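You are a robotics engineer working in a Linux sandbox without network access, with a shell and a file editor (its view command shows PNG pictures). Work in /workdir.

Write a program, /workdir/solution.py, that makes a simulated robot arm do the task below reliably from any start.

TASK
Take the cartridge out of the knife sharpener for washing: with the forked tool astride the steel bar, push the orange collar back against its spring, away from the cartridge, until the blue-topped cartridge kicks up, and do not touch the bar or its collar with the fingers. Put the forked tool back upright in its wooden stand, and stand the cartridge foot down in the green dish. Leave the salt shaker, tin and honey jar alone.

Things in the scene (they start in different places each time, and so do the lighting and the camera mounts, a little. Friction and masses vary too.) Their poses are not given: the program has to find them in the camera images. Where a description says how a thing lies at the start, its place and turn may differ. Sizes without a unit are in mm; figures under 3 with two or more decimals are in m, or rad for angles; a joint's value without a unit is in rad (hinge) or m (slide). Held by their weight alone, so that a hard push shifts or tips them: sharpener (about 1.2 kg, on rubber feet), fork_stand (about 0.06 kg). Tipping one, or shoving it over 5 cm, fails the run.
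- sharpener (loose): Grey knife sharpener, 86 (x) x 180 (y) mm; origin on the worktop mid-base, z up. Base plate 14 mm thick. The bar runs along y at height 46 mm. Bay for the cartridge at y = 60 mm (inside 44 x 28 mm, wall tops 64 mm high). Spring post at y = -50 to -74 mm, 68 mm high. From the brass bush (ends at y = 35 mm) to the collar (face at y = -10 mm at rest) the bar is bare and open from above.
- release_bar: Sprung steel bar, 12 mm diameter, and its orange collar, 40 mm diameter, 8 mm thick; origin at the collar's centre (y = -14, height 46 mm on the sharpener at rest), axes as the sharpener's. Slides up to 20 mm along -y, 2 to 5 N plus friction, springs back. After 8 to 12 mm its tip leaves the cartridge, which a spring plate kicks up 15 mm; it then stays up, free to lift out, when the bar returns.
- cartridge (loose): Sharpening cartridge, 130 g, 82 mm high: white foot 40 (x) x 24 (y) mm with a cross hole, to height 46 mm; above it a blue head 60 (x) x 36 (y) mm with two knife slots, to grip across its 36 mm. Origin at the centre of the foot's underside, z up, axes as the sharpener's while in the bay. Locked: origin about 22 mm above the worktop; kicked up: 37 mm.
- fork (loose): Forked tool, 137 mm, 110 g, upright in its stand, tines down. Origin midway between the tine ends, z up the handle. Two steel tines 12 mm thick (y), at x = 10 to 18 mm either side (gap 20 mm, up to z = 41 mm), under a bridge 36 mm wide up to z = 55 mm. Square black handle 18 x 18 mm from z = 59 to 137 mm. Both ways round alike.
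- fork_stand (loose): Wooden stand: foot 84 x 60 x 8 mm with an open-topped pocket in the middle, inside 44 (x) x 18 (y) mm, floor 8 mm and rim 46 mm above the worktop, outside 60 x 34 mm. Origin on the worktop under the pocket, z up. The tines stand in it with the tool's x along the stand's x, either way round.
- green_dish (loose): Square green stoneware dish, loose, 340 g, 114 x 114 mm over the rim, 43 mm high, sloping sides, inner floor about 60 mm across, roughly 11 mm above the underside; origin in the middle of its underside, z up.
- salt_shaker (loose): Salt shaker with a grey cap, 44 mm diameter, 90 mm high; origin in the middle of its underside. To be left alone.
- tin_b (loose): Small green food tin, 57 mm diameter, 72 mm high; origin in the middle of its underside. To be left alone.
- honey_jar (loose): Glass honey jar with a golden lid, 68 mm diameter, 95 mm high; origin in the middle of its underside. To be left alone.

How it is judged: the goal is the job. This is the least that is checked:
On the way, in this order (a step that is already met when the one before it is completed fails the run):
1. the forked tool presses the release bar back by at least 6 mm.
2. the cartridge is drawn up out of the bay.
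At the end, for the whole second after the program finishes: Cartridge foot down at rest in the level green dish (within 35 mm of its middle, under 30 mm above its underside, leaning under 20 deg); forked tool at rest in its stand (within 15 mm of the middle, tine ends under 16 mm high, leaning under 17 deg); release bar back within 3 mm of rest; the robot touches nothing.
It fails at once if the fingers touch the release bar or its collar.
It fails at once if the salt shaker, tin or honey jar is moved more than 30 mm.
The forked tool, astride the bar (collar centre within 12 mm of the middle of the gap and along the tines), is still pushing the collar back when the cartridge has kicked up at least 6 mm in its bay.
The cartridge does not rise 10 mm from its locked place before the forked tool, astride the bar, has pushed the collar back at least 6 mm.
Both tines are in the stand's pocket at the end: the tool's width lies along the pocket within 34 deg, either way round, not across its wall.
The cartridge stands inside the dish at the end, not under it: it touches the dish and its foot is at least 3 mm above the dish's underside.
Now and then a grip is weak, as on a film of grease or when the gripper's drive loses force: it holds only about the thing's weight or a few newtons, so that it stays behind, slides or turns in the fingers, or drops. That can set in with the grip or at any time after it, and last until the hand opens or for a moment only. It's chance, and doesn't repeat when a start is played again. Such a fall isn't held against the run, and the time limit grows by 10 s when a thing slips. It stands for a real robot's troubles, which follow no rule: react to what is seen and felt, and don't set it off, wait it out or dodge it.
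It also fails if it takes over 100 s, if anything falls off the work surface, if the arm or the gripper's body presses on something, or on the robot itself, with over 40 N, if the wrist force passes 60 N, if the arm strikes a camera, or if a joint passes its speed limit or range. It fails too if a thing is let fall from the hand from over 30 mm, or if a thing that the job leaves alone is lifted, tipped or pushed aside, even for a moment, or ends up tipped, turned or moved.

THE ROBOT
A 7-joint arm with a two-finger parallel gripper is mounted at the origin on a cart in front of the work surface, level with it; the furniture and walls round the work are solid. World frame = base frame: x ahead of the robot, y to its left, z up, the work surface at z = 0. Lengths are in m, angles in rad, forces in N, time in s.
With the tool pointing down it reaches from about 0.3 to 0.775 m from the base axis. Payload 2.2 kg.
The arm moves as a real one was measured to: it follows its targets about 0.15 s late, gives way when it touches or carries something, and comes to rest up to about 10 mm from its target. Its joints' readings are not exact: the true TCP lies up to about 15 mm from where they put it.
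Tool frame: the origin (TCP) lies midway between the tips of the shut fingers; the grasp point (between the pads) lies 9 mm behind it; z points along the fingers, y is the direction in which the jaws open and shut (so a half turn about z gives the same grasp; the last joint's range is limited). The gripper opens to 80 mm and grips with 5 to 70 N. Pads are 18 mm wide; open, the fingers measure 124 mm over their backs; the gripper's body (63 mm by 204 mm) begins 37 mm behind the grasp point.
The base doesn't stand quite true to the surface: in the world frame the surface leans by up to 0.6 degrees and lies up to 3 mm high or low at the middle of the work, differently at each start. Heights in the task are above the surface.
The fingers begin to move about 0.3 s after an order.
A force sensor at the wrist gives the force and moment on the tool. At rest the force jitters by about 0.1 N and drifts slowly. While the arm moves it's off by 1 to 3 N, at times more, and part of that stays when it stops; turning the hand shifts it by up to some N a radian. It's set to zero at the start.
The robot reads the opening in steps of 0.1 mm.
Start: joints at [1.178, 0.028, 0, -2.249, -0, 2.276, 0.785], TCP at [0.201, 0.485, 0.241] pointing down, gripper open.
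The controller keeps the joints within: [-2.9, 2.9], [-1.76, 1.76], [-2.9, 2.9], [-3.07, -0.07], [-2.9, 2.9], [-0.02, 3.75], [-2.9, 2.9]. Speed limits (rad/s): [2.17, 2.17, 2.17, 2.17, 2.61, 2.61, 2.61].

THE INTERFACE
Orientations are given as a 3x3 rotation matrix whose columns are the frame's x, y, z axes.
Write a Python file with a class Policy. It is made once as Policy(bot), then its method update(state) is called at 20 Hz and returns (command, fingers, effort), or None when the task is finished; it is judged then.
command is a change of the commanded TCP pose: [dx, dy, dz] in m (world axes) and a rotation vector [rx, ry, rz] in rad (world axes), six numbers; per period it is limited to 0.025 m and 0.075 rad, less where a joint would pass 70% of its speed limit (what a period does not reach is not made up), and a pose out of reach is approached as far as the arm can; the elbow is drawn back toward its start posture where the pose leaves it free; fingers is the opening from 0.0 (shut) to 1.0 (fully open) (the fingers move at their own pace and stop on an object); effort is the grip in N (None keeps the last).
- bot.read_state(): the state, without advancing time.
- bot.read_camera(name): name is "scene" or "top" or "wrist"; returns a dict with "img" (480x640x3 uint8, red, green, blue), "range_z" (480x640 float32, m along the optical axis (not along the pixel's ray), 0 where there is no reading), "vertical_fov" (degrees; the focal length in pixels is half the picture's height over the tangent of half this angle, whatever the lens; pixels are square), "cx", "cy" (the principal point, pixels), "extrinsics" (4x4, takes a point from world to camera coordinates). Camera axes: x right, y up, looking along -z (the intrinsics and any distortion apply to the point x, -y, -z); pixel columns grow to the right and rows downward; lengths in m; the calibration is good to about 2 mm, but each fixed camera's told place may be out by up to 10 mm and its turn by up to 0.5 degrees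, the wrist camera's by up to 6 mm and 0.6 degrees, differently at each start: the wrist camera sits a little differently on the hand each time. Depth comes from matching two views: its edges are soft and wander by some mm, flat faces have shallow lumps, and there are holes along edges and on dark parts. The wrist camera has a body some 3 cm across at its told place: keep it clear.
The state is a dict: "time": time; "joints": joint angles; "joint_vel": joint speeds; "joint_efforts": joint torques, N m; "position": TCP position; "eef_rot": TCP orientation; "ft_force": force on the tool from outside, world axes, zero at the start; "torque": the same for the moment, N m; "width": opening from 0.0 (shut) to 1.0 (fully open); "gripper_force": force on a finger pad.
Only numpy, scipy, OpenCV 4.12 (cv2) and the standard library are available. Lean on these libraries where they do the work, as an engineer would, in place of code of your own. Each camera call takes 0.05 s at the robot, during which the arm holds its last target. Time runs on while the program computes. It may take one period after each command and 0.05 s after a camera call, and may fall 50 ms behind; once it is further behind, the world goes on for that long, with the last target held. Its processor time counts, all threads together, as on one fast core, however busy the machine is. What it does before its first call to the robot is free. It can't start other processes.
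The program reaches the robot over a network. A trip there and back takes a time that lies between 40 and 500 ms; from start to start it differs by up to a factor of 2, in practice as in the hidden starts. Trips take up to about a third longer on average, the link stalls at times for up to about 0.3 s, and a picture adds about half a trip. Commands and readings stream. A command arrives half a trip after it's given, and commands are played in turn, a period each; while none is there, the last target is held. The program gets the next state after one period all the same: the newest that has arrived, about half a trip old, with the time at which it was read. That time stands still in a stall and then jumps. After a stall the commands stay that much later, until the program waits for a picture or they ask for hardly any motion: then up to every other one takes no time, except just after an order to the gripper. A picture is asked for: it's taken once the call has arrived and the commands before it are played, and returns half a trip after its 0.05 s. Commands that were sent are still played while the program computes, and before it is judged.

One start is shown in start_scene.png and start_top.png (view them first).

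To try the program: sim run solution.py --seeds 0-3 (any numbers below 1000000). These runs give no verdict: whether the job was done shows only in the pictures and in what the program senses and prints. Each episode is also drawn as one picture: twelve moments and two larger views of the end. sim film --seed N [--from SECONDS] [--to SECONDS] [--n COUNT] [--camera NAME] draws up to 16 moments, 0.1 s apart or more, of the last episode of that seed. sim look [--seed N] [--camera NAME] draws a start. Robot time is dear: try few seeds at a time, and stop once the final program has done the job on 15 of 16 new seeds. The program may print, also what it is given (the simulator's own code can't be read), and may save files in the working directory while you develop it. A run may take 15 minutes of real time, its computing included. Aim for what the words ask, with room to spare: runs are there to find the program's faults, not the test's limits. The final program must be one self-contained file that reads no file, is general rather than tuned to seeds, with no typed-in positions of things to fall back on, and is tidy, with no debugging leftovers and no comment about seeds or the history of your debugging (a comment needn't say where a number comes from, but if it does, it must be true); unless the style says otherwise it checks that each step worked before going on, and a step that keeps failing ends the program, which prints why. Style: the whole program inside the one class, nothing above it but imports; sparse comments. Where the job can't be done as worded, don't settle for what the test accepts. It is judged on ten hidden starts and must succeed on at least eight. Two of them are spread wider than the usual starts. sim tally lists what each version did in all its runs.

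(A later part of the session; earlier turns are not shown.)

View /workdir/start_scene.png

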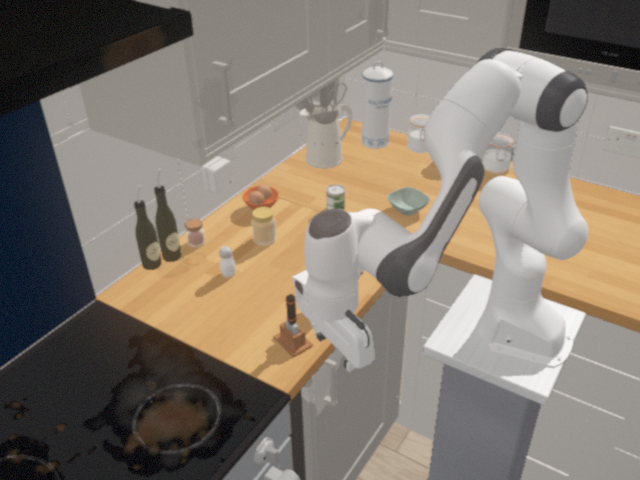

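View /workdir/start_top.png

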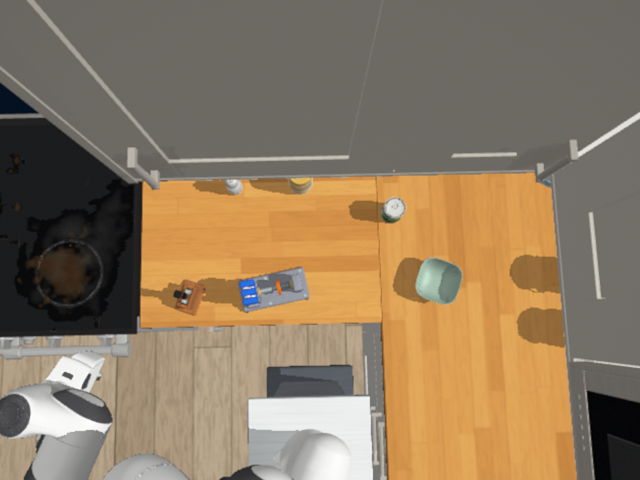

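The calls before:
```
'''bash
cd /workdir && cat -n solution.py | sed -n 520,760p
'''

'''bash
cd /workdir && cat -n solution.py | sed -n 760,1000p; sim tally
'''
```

```text
   520	
   521	    def tip(self, hand):
   522	        return hand[:3] @ self.lever()
   523	
   524	    def altitude(self, point):
   525	        return point[2] - self.sharpener[2, 3]
   526	
   527	    def raised(self, hand, height):
   528	        lowest = min(self.altitude(self.tip(hand)), self.altitude(hand[:3, 3]))
   529	        return self.shifted(hand, max(height - lowest, 0) * self.UP)
   530	
   531	    def withdrawn(self, hand):
   532	        """The pose, drawn toward the base until the wrist is well clear of the wall cupboards."""
   533	        inward = np.r_[-hand[:2, 3] / np.linalg.norm(hand[:2, 3]), 0]
   534	        for _ in range(14):
   535	            if self.clearance(hand, self.overhead) > 0.045:
   536	                break
   537	            hand = self.shifted(hand, 0.01 * inward)
   538	        return hand
   539	
   540	    # The arm
   541	
   542	    def kinematics(self, joints):
   543	        T, frames = np.eye(4), []
   544	        for (a, d, s), angle in zip(self.ARM, joints):
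   545	            c, cos, sin = 1 - abs(s), np.cos(angle), np.sin(angle)
   546	            T = T @ [[cos, -sin, 0, a], [sin * c, cos * c, -s, -d * s], [sin * s, cos * s, c, d * c], [0, 0, 0, 1]]
   547	            frames.append(T)
   548	        hand = T @ self.pose([0, 0, 0.2192], [0, 0, -np.pi / 4])
   549	        axes, origins = np.array(frames)[:, :3, 2], np.array(frames)[:, :3, 3]
   550	        J = np.vstack([np.cross(axes, hand[:3, 3] - origins).T, axes.T])
   551	        return SimpleNamespace(hand=hand, origins=origins, J=J, inverse=J.T @ np.linalg.inv(J @ J.T + 1e-4 * np.eye(6)))
   552	
   553	    def attitude(self, hand):
   554	        """Tilt from straight down, and heading, counted the way round that the last joint allows."""
   555	        axis = np.cross(-self.UP, hand[:3, 2])
   556	        tilt = axis / np.sinc(np.arccos(np.clip(-hand[2, 2], -1, 1)) / np.pi)
   557	        x = self.pose(turn=-tilt)[:3, :3] @ hand[:3, 0]
   558	        middle = np.arctan2(hand[1, 3], hand[0, 3]) + np.pi / 4
   559	        return np.r_[tilt[:2], middle + np.angle(complex(x[0], x[1]) * np.exp(-1j * middle))]
   560	
   561	    def path(self, start, goal, lever, shares):
   562	        """Poses with the steered point on a straight line, bowed out where that passes near the base."""
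   563	        first, last = self.attitude(start), self.attitude(goal)
   564	        a, b = start[:3] @ lever, goal[:3] @ lever
   565	        middle = (a + b) * [0.5, 0.5, 0]
   566	        radius = np.linalg.norm(middle)
   567	        bow = middle / radius * np.clip(min(np.hypot(*a[:2]), np.hypot(*b[:2]), 0.46) - radius, 0, None)
   568	        for s in shares:
   569	            x, y, heading = first + s * (last - first)
   570	            T = self.pose(turn=[x, y, 0]) @ self.pose(turn=[0, 0, heading]) @ self.DOWN
   571	            yield self.shifted(T, a + s * (b - a) + 4 * s * (1 - s) * bow - T[:3] @ lever)
   572	
   573	    def follow(self, joints, waypoints, lever, checked=True):
   574	        """Joints at the end of a route, and the joint travel it takes: infinite if a check fails on the way."""
   575	        effort = 0.0
   576	        for start, goal in zip(waypoints, waypoints[1:]):
   577	            count = 3 + int(5 * np.linalg.norm(self.attitude(goal) - self.attitude(start)))
   578	            for pose in self.path(start, goal, lever, np.arange(1, count + 1) / count):
   579	                before = joints
   580	                for _ in range(2):
   581	                    arm = self.kinematics(joints)
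   582	                    elbow = (np.eye(7) - arm.inverse @ arm.J)[2] * joints[2]
   583	                    joints = joints + arm.inverse @ self.twist(arm.hand, pose) - 0.15 * elbow
   584	                if checked and not self.is_safe(joints, arm):
   585	                    return joints, np.inf
   586	                effort += abs(joints - before).max()
   587	        return joints, effort
   588	
   589	    def is_safe(self, joints, arm):
   590	        forearm = np.linspace(arm.origins[3], arm.origins[4], 5)
   591	        wrist = [arm.origins[6], arm.origins[6] - 0.04 * arm.hand[:3, 2]]
   592	        return ((joints > self.LIMITS[0] + 0.1).all() and (joints < self.LIMITS[1] - 0.1).all()
   593	                and np.linalg.norm(arm.inverse, 2) < 22
   594	                and self.room_tree.query(forearm)[0].min() > 0.135 and self.room_tree.query(wrist)[0].min() > 0.065)
   595	
   596	    # Motion
   597	
   598	    def error(self):
   599	        hand = self.hand()
   600	        return self.tip(self.ref) - self.tip(hand), self.twist(hand, self.ref)[3:]
   601	
   602	    def friction_lead(self, arm, motion):
   603	        """Offset of the target at which the springs just overcome the friction of the joints that are to move."""
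   604	        elbow = (np.eye(7) - arm.inverse @ arm.J) @ self.state["joint_vel"] * self.DT
   605	        self.windup = np.clip(0.9 * self.windup + 300 * (arm.inverse @ motion + elbow), -1, 1)
   606	        flange = arm.J.copy()
   607	        flange[:3] -= np.cross(arm.J[3:].T, 0.112 * arm.hand[:3, 2]).T
   608	        stiffness = self.JOINT_SPRING + flange.T @ self.FLANGE_SPRING @ flange
   609	        return arm.J @ np.linalg.solve(stiffness, self.FRICTION * self.windup)
   610	
   611	    def tick(self, shift=np.zeros(3), turn=np.zeros(3)):
   612	        """One period toward the reference, integrating the given errors of the tip."""
   613	        shift = shift - np.cross(turn, self.tip(self.ref) - self.ref[:3, 3])
   614	        trim = self.gain * self.DT * self.fresh * np.r_[shift, turn]
   615	        limit = np.repeat([0.025, 0.08], 3)
   616	        self.bias = np.clip(self.bias + trim, -limit, limit)
   617	        arm = self.kinematics(self.state["joints"])
   618	        lead = self.friction_lead(arm, self.twist(self.last_ref, self.ref) + trim)
   619	        command = self.twist(self.cmd, self.nudged(self.ref, self.bias + lead))
   620	        command /= max(1, np.linalg.norm(command[:3]) / 0.024, np.linalg.norm(command[3:]) / 0.07,
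   621	                       abs(arm.inverse @ command).max() / 0.068)
   622	        self.cmd, self.last_ref = self.nudged(self.cmd, command), self.ref
   623	        yield command
   624	        if self.held is not None and self.state["width"] * self.SPAN < self.held_width - 0.009:
   625	            self.held, self.lost_at = None, self.hand()[:3, 3]
   626	            raise self.Setback("the thing has slipped out of the fingers")
   627	
   628	    def ramp(self, duration):
   629	        t = np.linspace(0, 1, int(duration / self.DT) + 2)[1:]
   630	        return t * t * (3 - 2 * t)
   631	
   632	    def settle(self, tolerance, along=np.zeros(3), blocked=lambda: False):
   633	        """Trim until the tip is on target; along the way it came, a small error is left so that no joint reverses."""
   634	        close = 0
   635	        for n in range(50):
   636	            if blocked():
   637	                return False
   638	            shift, turn = self.error()
   639	            shift -= along * np.clip(shift @ along, -0.002, 0.0005)
   640	            close = close + 1 if np.linalg.norm(shift) < tolerance and np.linalg.norm(turn) < 0.02 + tolerance else 0
   641	            if close >= 3:
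   642	                break
   643	            if n * self.DT < self.lag:
   644	                shift, turn = (shift - along * (shift @ along)) * along.any(), 0 * turn
   645	            yield from self.tick(shift, turn)
   646	        return True
   647	
   648	    def travel(self, goal, tolerance=0.01):
   649	        for _ in range(2):
   650	            start, lever = self.ref, self.lever()
   651	            length = np.linalg.norm(self.tip(goal) - self.tip(start))
   652	            swing = np.linalg.norm(self.attitude(goal) - self.attitude(start))
   653	            effort = min(self.follow(self.state["joints"], [start, goal], lever, False)[1], 5)
   654	            speed = 0.28 if self.held is None else 0.16
   655	            duration = max(length / speed, swing / 0.8, effort / 0.8, min(2.4 * np.sqrt(length), 1.5))
   656	            for self.ref in self.path(start, goal, lever, self.ramp(duration)):
   657	                self.bias *= 1 - min(0.3 * length, 0.1)
   658	                yield from self.tick()
   659	            yield from self.settle(tolerance)
   660	            shift, turn = self.error()
   661	            if np.linalg.norm(shift) < 0.015 and np.linalg.norm(turn) < 0.06:
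   662	                return
   663	            self.ref = self.last_ref = self.cmd = self.hand()
   664	            self.bias = np.zeros(6)
   665	        raise self.Setback("the arm does not reach its target")
   666	
   667	    def carry(self, goal):
   668	        """Rise until clear of everything on the worktop, then travel."""
   669	        height = 0.16 if self.held is None else min(self.altitude(self.tip(goal)), 0.16)
   670	        high = self.raised(self.ref, height)
   671	        if high[2, 3] > self.ref[2, 3] + 0.004:
   672	            if not np.array_equal(self.withdrawn(high), high):
   673	                yield from self.slide(self.raised(self.ref, 0.15 if self.held is None else 0.072), 0.11, None)
   674	            yield from self.slide(self.withdrawn(high), 0.11, None)
   675	        yield from self.travel(self.withdrawn(goal))
   676	        self.idle_force = self.state["ft_force"]
   677	
   678	    def slide(self, goal, speed, tolerance=0.008, guard=20):
   679	        """Straight move; stops and returns False when it meets more than `guard` newtons."""
   680	        start, rest = self.ref, self.state["ft_force"].copy()
   681	        turn, line = self.twist(start, goal)[3:], self.tip(goal) - self.tip(start)
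   682	        length, angle = np.linalg.norm(line), np.linalg.norm(turn)
   683	        along = line / (length + 1e-9)
   684	
   685	        def blocked():
   686	            # Measured from the free-air reading too, so that backing off a contact does not count as one.
   687	            return min((zero - self.state["ft_force"]) @ along for zero in (rest, self.idle_force)) > guard
   688	
   689	        for share in self.ramp(max(length / speed, angle / 0.4, 2.4 * np.sqrt(length))):
   690	            if blocked():
   691	                break
   692	            self.ref = self.nudged(start, np.r_[0, 0, 0, share * turn])
   693	            self.ref = self.shifted(self.ref, self.tip(start) + share * line - self.tip(self.ref))
   694	            shift, tilt = self.error()
   695	            yield from self.tick(shift - along * (shift @ along), tilt * (angle < 0.04))
   696	        if not blocked() and (tolerance is None or (yield from self.settle(tolerance, along, blocked))):
   697	            return True
   698	        self.ref = self.last_ref = self.shifted(self.ref, -along * (self.error()[0] @ along))
   699	        yield from self.tick()
   700	        return False
   701	
   702	    def fingers_at_rest(self):
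   703	        widths = []
   704	        for n in range(60):
   705	            yield from self.tick()
   706	            widths.append(self.state["width"])
   707	            if n * self.DT > self.lag + 0.35 and np.ptp(widths[-4:]) < 0.003:
   708	                break
   709	
   710	    # Finding things
   711	
   712	    def calibrate(self):
   713	        """Measure the link's delay, and the wrist camera's true place on the hand from the finger pads."""
   714	        shot = self.bot.read_camera("wrist")
   715	        self.lag = np.clip(0.2 + (self.bot.read_state()["time"] - self.state["time"] - 0.05) / 1.5, 0.28, 0.7)
   716	        self.gain = 0.42 / self.lag
   717	        self.told_mount = np.linalg.inv(shot["extrinsics"] @ self.hand())
   718	        view = self.unpack(shot, self.told_mount)
   719	        black = (view.depth < 0.14) & (view.hsv[..., 2] < 85)
   720	        pads, area = self.fit(view, black, self.PADS, np.eye(4), (0, 1, 2), 0.009)
   721	        if area < 1e-4:
   722	            raise self.Setback("the wrist camera does not see the finger pads")
   723	        self.mount = np.linalg.inv(pads) @ self.told_mount
   724	
   725	    def fixed_view(self, name):
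   726	        shot = self.bot.read_camera(name)
   727	        return self.unpack(shot, np.linalg.inv(shot["extrinsics"]))
   728	
   729	    def look(self):
   730	        """A wrist view without the hand's own points."""
   731	        shot = self.bot.read_camera("wrist")
   732	        hand = np.linalg.inv(self.told_mount @ shot["extrinsics"])
   733	        view = self.unpack(shot, hand @ self.mount)
   734	        view.hand = hand
   735	        x, y, z = cv2.split(cv2.transform(view.cloud, np.linalg.inv(hand)[:3]))
   736	        fingers = (z < 0.003) & (abs(x) < 0.015) & (abs(y) > self.state["width"] * self.SPAN / 2 - 0.001)
   737	        view.solid &= ~fingers & ((z > -0.036) | (view.depth > 0.14))
   738	        return view
   739	
   740	    @staticmethod
   741	    def height(view, frame):
   742	        return cv2.transform(view.cloud, np.linalg.inv(frame)[2:3])
   743	
   744	    @staticmethod
   745	    def blue(view):
   746	        return cv2.inRange(view.hsv, (98, 120, 30), (128, 255, 255)) > 0
   747	
   748	    @staticmethod
   749	    def green(view):
   750	        return cv2.inRange(view.hsv, (33, 14, 40), (92, 130, 255)) > 0
   751	
   752	    @staticmethod
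   753	    def blobs(mask):
   754	        """Connected parts of a mask, largest first."""
   755	        _, labels, stats, _ = cv2.connectedComponentsWithStats(mask.astype(np.uint8))
   756	        order = 1 + np.argsort(-stats[1:, cv2.CC_STAT_AREA])
   757	        return [labels == k for k in order[:12] if stats[k, cv2.CC_STAT_AREA] >= 20]
   758	
   759	    def footprint(self, points, top):
   760	        """Frame on the worktop under the points, square to their outline, and that outline's two sizes."""
```

```text
   760	        """Frame on the worktop under the points, square to their outline, and that outline's two sizes."""
   761	        centre, size, angle = cv2.minAreaRect(self.local(top, points)[:, :2].astype(np.float32))
   762	        return top @ self.pose([*centre, 0], [0, 0, np.radians(angle)]), sorted(size)
   763	
   764	    def survey(self):
   765	        """Rough places of the sharpener, the stand and the dish, the bare spots, and a cloud of all the rest."""
   766	        view = self.fixed_view("top")
   767	        top = self.worktop(view, np.array([0.45, 0.0]), 0.4)
   768	        h = self.height(view, top)
   769	        reach = np.linalg.norm(view.cloud[..., :2], axis=2)
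   770	        clear = cv2.dilate(((abs(h) > 0.2) & (view.depth > 0)).astype(np.uint8), np.ones((9, 9))) == 0
   771	        clear &= (view.depth > 0) & (reach > 0.28) & (reach < 0.8) & (view.cloud[..., 0] > 0.15)
   772	
   773	        heads = self.blobs(clear & self.blue(view) & (h > 0.05))
   774	        dishes = self.blobs(clear & self.green(view) & (h > -0.004) & (h < 0.055))
   775	        if not heads or not dishes:
   776	            raise self.Setback("the top camera does not show the cartridge and the dish")
   777	        self.dish = self.footprint(view.cloud[dishes[0]], top)[0]
   778	
   779	        head = np.median(view.cloud[heads[0]], axis=0)
   780	        from_head = np.linalg.norm(view.cloud[..., :2] - head[:2], axis=2)
   781	        places = [top @ self.pose(self.local(top, head) * [1, 1, 0], [0, 0, a]) @ self.pose([0, -0.06, 0])
   782	                  for a in np.radians(np.arange(0, 360, 4))]
   783	        body = clear & (h > 0.008) & (from_head < 0.17) & ~dishes[0]
   784	        self.sharpener = self.ranked(view.cloud[body], self.SHARPENER, places, 0.008)[0]
   785	
   786	        dark = cv2.blur((view.hsv[..., 2] < 70).astype(np.float32), (5, 5))
   787	        posts = self.blobs(clear & (h > 0.03) & (from_head > 0.06))
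   788	        if not posts:
   789	            raise self.Setback("the top camera does not show the fork")
   790	        post = max(posts, key=lambda blob: np.percentile(h[blob], 95) + 0.04 * dark[blob].max())
   791	        self.stand = self.shifted(top, (self.footprint(view.cloud[post], top)[0] - top)[:3, 3])
   792	
   793	        bare = cv2.medianBlur((abs(h) < 0.011).astype(np.uint8), 5)
   794	        space = cv2.distanceTransform(bare, cv2.DIST_L2, 3) * view.depth / view.focal
   795	        self.spots = self.thinned(view.cloud[clear & (space > 0.08) & (abs(reach - 0.52) < 0.1)], 0.06)
   796	
   797	        room = np.vstack([v.cloud[v.solid & (self.height(v, top) > 0.03)] for v in (view, self.fixed_view("scene"))])
   798	        room = self.thinned(room[(np.linalg.norm(room[:, :2], axis=1) < 1.1) & (room[:, 2] < 0.8)], 0.015)
   799	        arm = self.kinematics(self.state["joints"])
   800	        joints = np.vstack([np.zeros(3), arm.origins, arm.hand[:3, 3]])
   801	        for centre in np.linspace(joints[:-1], joints[1:], 5).reshape(-1, 3):
   802	            room = room[np.linalg.norm(room - centre, axis=1) > 0.18]
   803	        for frame, size in ((self.sharpener, [0.06, 0.105]), (self.stand, 0.06), (self.dish, 0.075)):
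   804	            room = room[(abs(self.local(frame, room)[:, :2]) > size).any(1) | (room[:, 2] > 0.2)]
   805	        self.overhead = room[room[:, 2] > 0.35]
   806	        # The cupboards' undersides are out of sight: take them to run back from the doors' lower edges.
   807	        edges = self.overhead[self.overhead[:, 2] < 0.5]
   808	        self.room = np.vstack([room] + [edges * [k, k, 1] for k in (1.07, 1.14, 1.21)])
   809	        self.room_tree = cKDTree(self.room)
   810	
   811	    def levelled(self, view, frame):
   812	        """The frame, set on the worktop as this view shows it."""
   813	        top = self.worktop(view, frame[:3, 3], 0.15)
   814	        x = frame[:3, 0] @ top[:3, :3]
   815	        return top @ self.pose(turn=[0, 0, np.arctan2(x[1], x[0])])
   816	
   817	    def see_stand(self, view):
   818	        top = self.levelled(view, self.stand)
   819	        q = cv2.transform(view.cloud, np.linalg.inv(top)[:3])
   820	        wood = view.solid & (q[..., 2] > 0.004) & (q[..., 2] < 0.05) & (np.hypot(q[..., 0], q[..., 1]) < 0.09)
   821	        rim = wood & (q[..., 2] > 0.041) & (view.hsv[..., 0] < 25) & (view.hsv[..., 1] > 80)
   822	        guesses = [top]
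   823	        if rim.sum() > 100:
   824	            x, y = np.percentile(q[rim], [3, 97], axis=0).mean(0)[:2]
   825	            places = [top @ self.pose([x, y, 0], [0, 0, a]) for a in np.radians(np.arange(-90, 90, 6))]
   826	            guesses += self.ranked(view.cloud[wood], self.STAND, places, 0.005)[:1]
   827	        stand, area = max((self.fit(view, wood, self.STAND, T, (0, 1, 5)) for T in guesses), key=lambda fit: fit[1])
   828	        if area < 9e-4:
   829	            raise self.Setback("the stand is not where it was")
   830	        self.stand = stand
   831	
   832	    def see_stowed_fork(self, view):
   833	        self.see_stand(view)
   834	        self.stand = self.facing(self.stand)
   835	        fork, area = self.fit(view, self.height(view, self.stand) > 0.05, self.FORK,
   836	                              self.stand @ self.pose([0, 0, 0.008]), range(5))
   837	        if area < 2e-4 or not self.in_stand(fork):
   838	            self.lost_at = self.stand[:3, 3]
   839	            raise self.Setback("the fork is not upright in its stand")
   840	        return fork
   841	
   842	    def see_sharpener(self, view):
   843	        guesses = [self.levelled(view, self.sharpener)]
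   844	        h = self.height(view, guesses[0])
   845	        head = view.solid & self.blue(view) & (h > 0.098)
   846	        if head.sum() > 300:
   847	            x, y, _ = self.local(guesses[0], np.median(view.cloud[head], axis=0))
   848	            guesses.append(guesses[0] @ self.pose([x, y - 0.06, 0]))
   849	        body = (h > 0.006) & (h < 0.072) & ~self.blue(view)
   850	        sharpener, area = max((self.fit(view, body, self.SHARPENER, T, (0, 1, 5), 0.02) for T in guesses),
   851	                              key=lambda fit: fit[1])
   852	        if area < 3e-3:
   853	            raise self.Setback("the sharpener is not where it was")
   854	        self.sharpener = sharpener
   855	
   856	    def cartridge_is_up(self, view):
   857	        head = view.solid & self.blue(view)
   858	        return head.sum() > 100 and np.percentile(self.height(view, self.sharpener)[head], 90) > 0.112
   859	
   860	    def see_cartridge_in_bay(self, view):
   861	        self.see_sharpener(view)
   862	        cartridge, area = self.fit(view, self.blue(view), self.CARTRIDGE, self.bay() @ self.pose([0, 0, 0.037]))
   863	        if area < 5e-4:
   864	            self.lost_at = self.bay()[:3, 3]
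   865	            raise self.Setback("the cartridge is not in its bay")
   866	        return cartridge
   867	
   868	    def bar_is_stuck(self, view):
   869	        orange = view.solid & (cv2.inRange(view.hsv, (3, 200, 60), (15, 255, 255)) > 0)
   870	        x, y, z = self.local(self.sharpener, view.cloud[orange]).T
   871	        collar = y[(abs(x) < 0.02) & (abs(z - 0.063) < 0.005) & (abs(y + 0.02) < 0.025)]
   872	        return len(collar) > 60 and np.percentile(collar, 90) < -0.0155
   873	
   874	    def see_dish(self, view):
   875	        top = self.levelled(view, self.dish)
   876	        q = cv2.transform(view.cloud, np.linalg.inv(top)[:3])
   877	        inside = self.green(view) & (abs(q[..., 2] - 0.026) < 0.023) & (np.hypot(q[..., 0], q[..., 1]) < 0.11)
   878	        for blob in self.blobs(inside)[:1]:
   879	            dish, size = self.footprint(view.cloud[blob], top)
   880	            self.dish = self.shifted(top, (dish - top)[:3, 3])
   881	            if 0.103 < size[0] and size[1] < 0.13:
   882	                return
   883	        raise self.Setback("the dish is not fully in view")
   884	
   885	    def see_held(self, view):
   886	        self.in_hand = np.linalg.inv(view.hand) @ self.track(view, self.held, view.hand @ self.in_hand)
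   887	
   888	    def track(self, view, shape, guess):
   889	        """Pose of the fork or the cartridge, which may have slid or turned from the guess."""
   890	        centre = shape[-1, :3]
   891	        mask = view.solid & ~self.green(view) & (view.cloud[..., 2] > self.sharpener[2, 3] - 0.01)
   892	        if self.altitude(guess[:3] @ [*centre, 1]) < 0.1:
   893	            mask &= self.height(view, self.levelled(view, guess)) > 0.005
   894	        points = view.cloud[mask]
   895	        points = points[np.linalg.norm(points - guess[:3] @ [*centre, 1], axis=1) < 1.1 * centre[2]]
   896	        turns = [self.pose(centre, angle * axis) @ self.pose(-centre)
   897	                 for axis, angle in product(np.eye(3)[:2], np.arange(-6, 7) * 0.12)]
   898	        slides = [self.pose([0, 0, z]) for z in np.arange(-8, 5) * 0.004]
   899	        score, thing = -np.inf, guess
   900	        for slips in ([np.eye(4)], turns, slides):
   901	            T = self.ranked(points, shape, [thing @ slip for slip in slips], 0.006)[0]
   902	            T, area = self.fit(view, mask, shape, T, reach=0.01)
   903	            area *= 1 - 4 * self.seen_through(view, shape, T)
   904	            if area > score:
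   905	                score, thing = area, T
   906	        if score < (3e-4 if shape is self.FORK else 6e-4):
   907	            thing = self.locate(view, shape, guess[:3, 3])
   908	            if thing is None:
   909	                raise self.Setback("the thing is not where it should be")
   910	        return self.alike(thing, guess, 2)
   911	
   912	    def locate(self, view, shape, near):
   913	        """Pose of the fork or the cartridge, however it lies, from its black handle or blue head; None if unseen."""
   914	        top = self.worktop(view, near, 0.25)
   915	        loose = view.solid & (self.height(view, top) > 0.005) & ~self.green(view)
   916	        loose &= np.hypot(view.cloud[..., 0] - near[0], view.cloud[..., 1] - near[1]) < 0.3
   917	        for known, frame in ((self.SHARPENER, self.sharpener), (self.STAND, self.stand)):
   918	            close = loose & (np.linalg.norm(view.cloud - frame[:3, 3].astype(np.float32), axis=2) < 0.12)
   919	            loose[close] = self.distance(known, self.local(frame, view.cloud[close]))[0] > 0.004
   920	        colour = loose & ((view.hsv[..., 2] < 55) & ~self.blue(view) if shape is self.FORK else self.blue(view))
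   921	        found = []
   922	        for blob in self.blobs(cv2.morphologyEx(colour.astype(np.uint8), cv2.MORPH_CLOSE, np.ones((11, 11))))[:5]:
   923	            points = view.cloud[blob & colour].astype(float)
   924	            if len(points) < 150:
   925	                continue
   926	            axes = np.linalg.eigh(np.cov(points.T))[1].T
   927	            low, high = np.percentile(points @ axes.T, [2, 98], axis=0)
   928	            if not 0.03 < (high - low)[2] < 0.1 or (high - low)[1] > 4 * shape[-1, 3:6].min():
   929	                continue
   930	            centre = (low + high) / 2 @ axes
   931	            sight = centre - view.eye[:3, 3]
   932	            centre += sight / np.linalg.norm(sight) * 0.6 * shape[-1, 3:6].min()
   933	            guesses = []
   934	            for axis, sign, roll in product(axes, (1, -1), np.arange(8) * np.pi / 4):
   935	                side = np.cross(axis, self.UP + [1e-3, 0, 0])
   936	                side /= np.linalg.norm(side)
   937	                T = self.pose(centre)
   938	                T[:3, :3] = np.roll(np.c_[sign * axis, side, np.cross(sign * axis, side)], shape[-1, 3:6].argmax(), 1)
   939	                guesses.append(T @ self.pose(turn=roll * sign * axis @ T[:3, :3]) @ self.pose(-shape[-1, :3]))
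   940	            around = view.cloud[loose]
   941	            around = around[np.linalg.norm(around - centre, axis=1) < 0.11]
   942	            for guess in self.ranked(around, shape, guesses, 0.008)[:10]:
   943	                thing, area = self.fit(view, loose, shape, guess)
   944	                on_part = abs(self.distance(shape[-1:], self.local(thing, points[::4]))[0]) < 0.003
   945	                found.append((area * on_part.mean() * (1 - 4 * self.seen_through(view, shape, thing)), thing))
   946	        score, thing = max(found, key=lambda f: f[0], default=(0, None))
   947	        return thing if score > 2e-4 else None
   948	
   949	    def seen_through(self, view, shape, T):
   950	        """Share of the shape that lies where the camera sees empty space."""
   951	        pixel, depth = self.project(view, self.placed(shape, T, 0.003))
   952	        seen = cv2.remap(cv2.erode(view.depth, np.ones((3, 3))), pixel[None].astype(np.float32), None, cv2.INTER_NEAREST)
   953	        return np.mean(seen[0] > depth + 0.006)
   954	
   955	    def ranked(self, points, shape, poses, gate):
   956	        """The poses, those first that put most of the points on the shape."""
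   957	        points = points[::len(points) // 400 + 1]
   958	        misses = [np.minimum(abs(self.distance(shape, self.local(T, points))[0]), gate).sum() for T in poses]
   959	        return [poses[k] for k in np.argsort(misses)]
   960	
   961	    # Fitting shapes to pictures
   962	
   963	    def unpack(self, shot, eye):
   964	        depth = shot["range_z"]
   965	        focal = depth.shape[0] / 2 / np.tan(np.radians(shot["vertical_fov"]) / 2)
   966	        v, u = np.indices(depth.shape, dtype=np.float32)
   967	        rays = np.dstack([(u - shot["cx"]) / focal, (shot["cy"] - v) / focal, -np.ones_like(u)])
   968	        filled = np.where(depth > 0, depth, cv2.medianBlur(depth, 5))
   969	        cloud = cv2.transform((rays * filled[..., None]).astype(np.float32), eye[:3])
   970	        step = cv2.morphologyEx(filled, cv2.MORPH_GRADIENT, np.ones((3, 3), np.uint8))
   971	        return SimpleNamespace(
   972	            eye=eye, focal=focal, centre=np.array([shot["cx"], shot["cy"]]), depth=filled, cloud=cloud,
   973	            solid=(depth > 0) & (step < 0.003 + 10 * depth / focal),
   974	            hsv=cv2.cvtColor(shot["img"], cv2.COLOR_RGB2HSV),
   975	            tone=np.sqrt(shot["img"].astype(np.float32)))
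   976	
   977	    def project(self, view, points):
   978	        q = self.local(view.eye, points)
   979	        return view.centre + view.focal * q[..., :2] * [1, -1] / -q[..., 2:], -q[..., 2]
   980	
   981	    @staticmethod
   982	    def distance(shape, q):
   983	        rel = q[:, None] - shape[:, :3]
   984	        over = np.abs(rel) - shape[:, 3:6] + shape[:, 6:]
   985	        out = np.maximum(over, 0)
   986	        d = np.linalg.norm(out, axis=2) + np.minimum(over.max(2), 0) - shape[:, 6]
   987	        k = np.arange(len(q)), d.argmin(1)
   988	        n = np.where(out[k].any(1, keepdims=True), out[k], np.eye(3)[over[k].argmax(1)]) * np.sign(rel[k])
   989	        return d[k], n / (np.linalg.norm(n, axis=1, keepdims=True) + 1e-12)
   990	
   991	    def outline(self, view, shape, T):
   992	        """Points on the shape's silhouette, their normals, and how far out the picture has the edge."""
   993	        eye = self.local(T, view.eye[:3, 3])
   994	        points, normals = [], []
   995	        for box in shape:
   996	            centre, core, radius = box[:3], box[3:6] - box[6], box[6]
   997	            for a, b, c in ((0, 1, 2), (1, 2, 0), (2, 0, 1)):
   998	                along = np.arange(-core[a] + 0.002, core[a] - 0.001, 0.002)
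   999	                for sb, sc in ((1, 1), (1, -1), (-1, 1), (-1, -1)):
  1000	                    corner = centre.copy()
versions 1-1: 1 runs
version 2, ex1.py: 2 runs, on seeds 1-2; peak wrist force 1 N, highest fall 0 mm, largest shift of a thing to be left alone 0 mm
version 3, dev.py: 8 runs, on seeds 1-8; peak wrist force 8 N, highest fall 9 mm, largest shift of a thing to be left alone 0 mm
version 4, dev.py: 2 runs, on seeds 7-8; peak wrist force 11 N, highest fall 0 mm, largest shift of a thing to be left alone 0 mm
version 5, dev.py: 2 runs, on seeds 7-8; peak wrist force 4 N, highest fall 0 mm, largest shift of a thing to be left alone 0 mm
version 6, dev.py: 3 runs, on seeds 9-11; peak wrist force 3 N, highest fall 83 mm, largest shift of a thing to be left alone 0 mm
version 7, dev.py: 2 runs, on seeds 12-13; peak wrist force 5 N, highest fall 532 mm, largest shift of a thing to be left alone 0 mm
version 8, dev.py: 3 runs, on seeds 9-11; peak wrist force 9 N, highest fall 536 mm, largest shift of a thing to be left alone 0 mm
version 9, dev.py: 2 runs, on seeds 14-15; peak wrist force 21 N, highest fall 6 mm, largest shift of a thing to be left alone 0 mm
version 10, dev.py: 2 runs, on seeds 16-17; peak wrist force 11 N, highest fall 114 mm, largest shift of a thing to be left alone 0 mm
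version 11, dev.py: 1 runs, on seeds 18; peak wrist force 6 N, highest fall 14 mm, largest shift of a thing to be left alone 0 mm
version 12, dev.py: 2 runs, on seeds 19-20; peak wrist force 5 N, highest fall 10 mm, largest shift of a thing to be left alone 0 mm
version 13, dev.py: 6 runs, on seeds 100-105; peak wrist force 7 N, highest fall 0 mm, largest shift of a thing to be left alone 0 mm
The program as it stands hasn't run.
```

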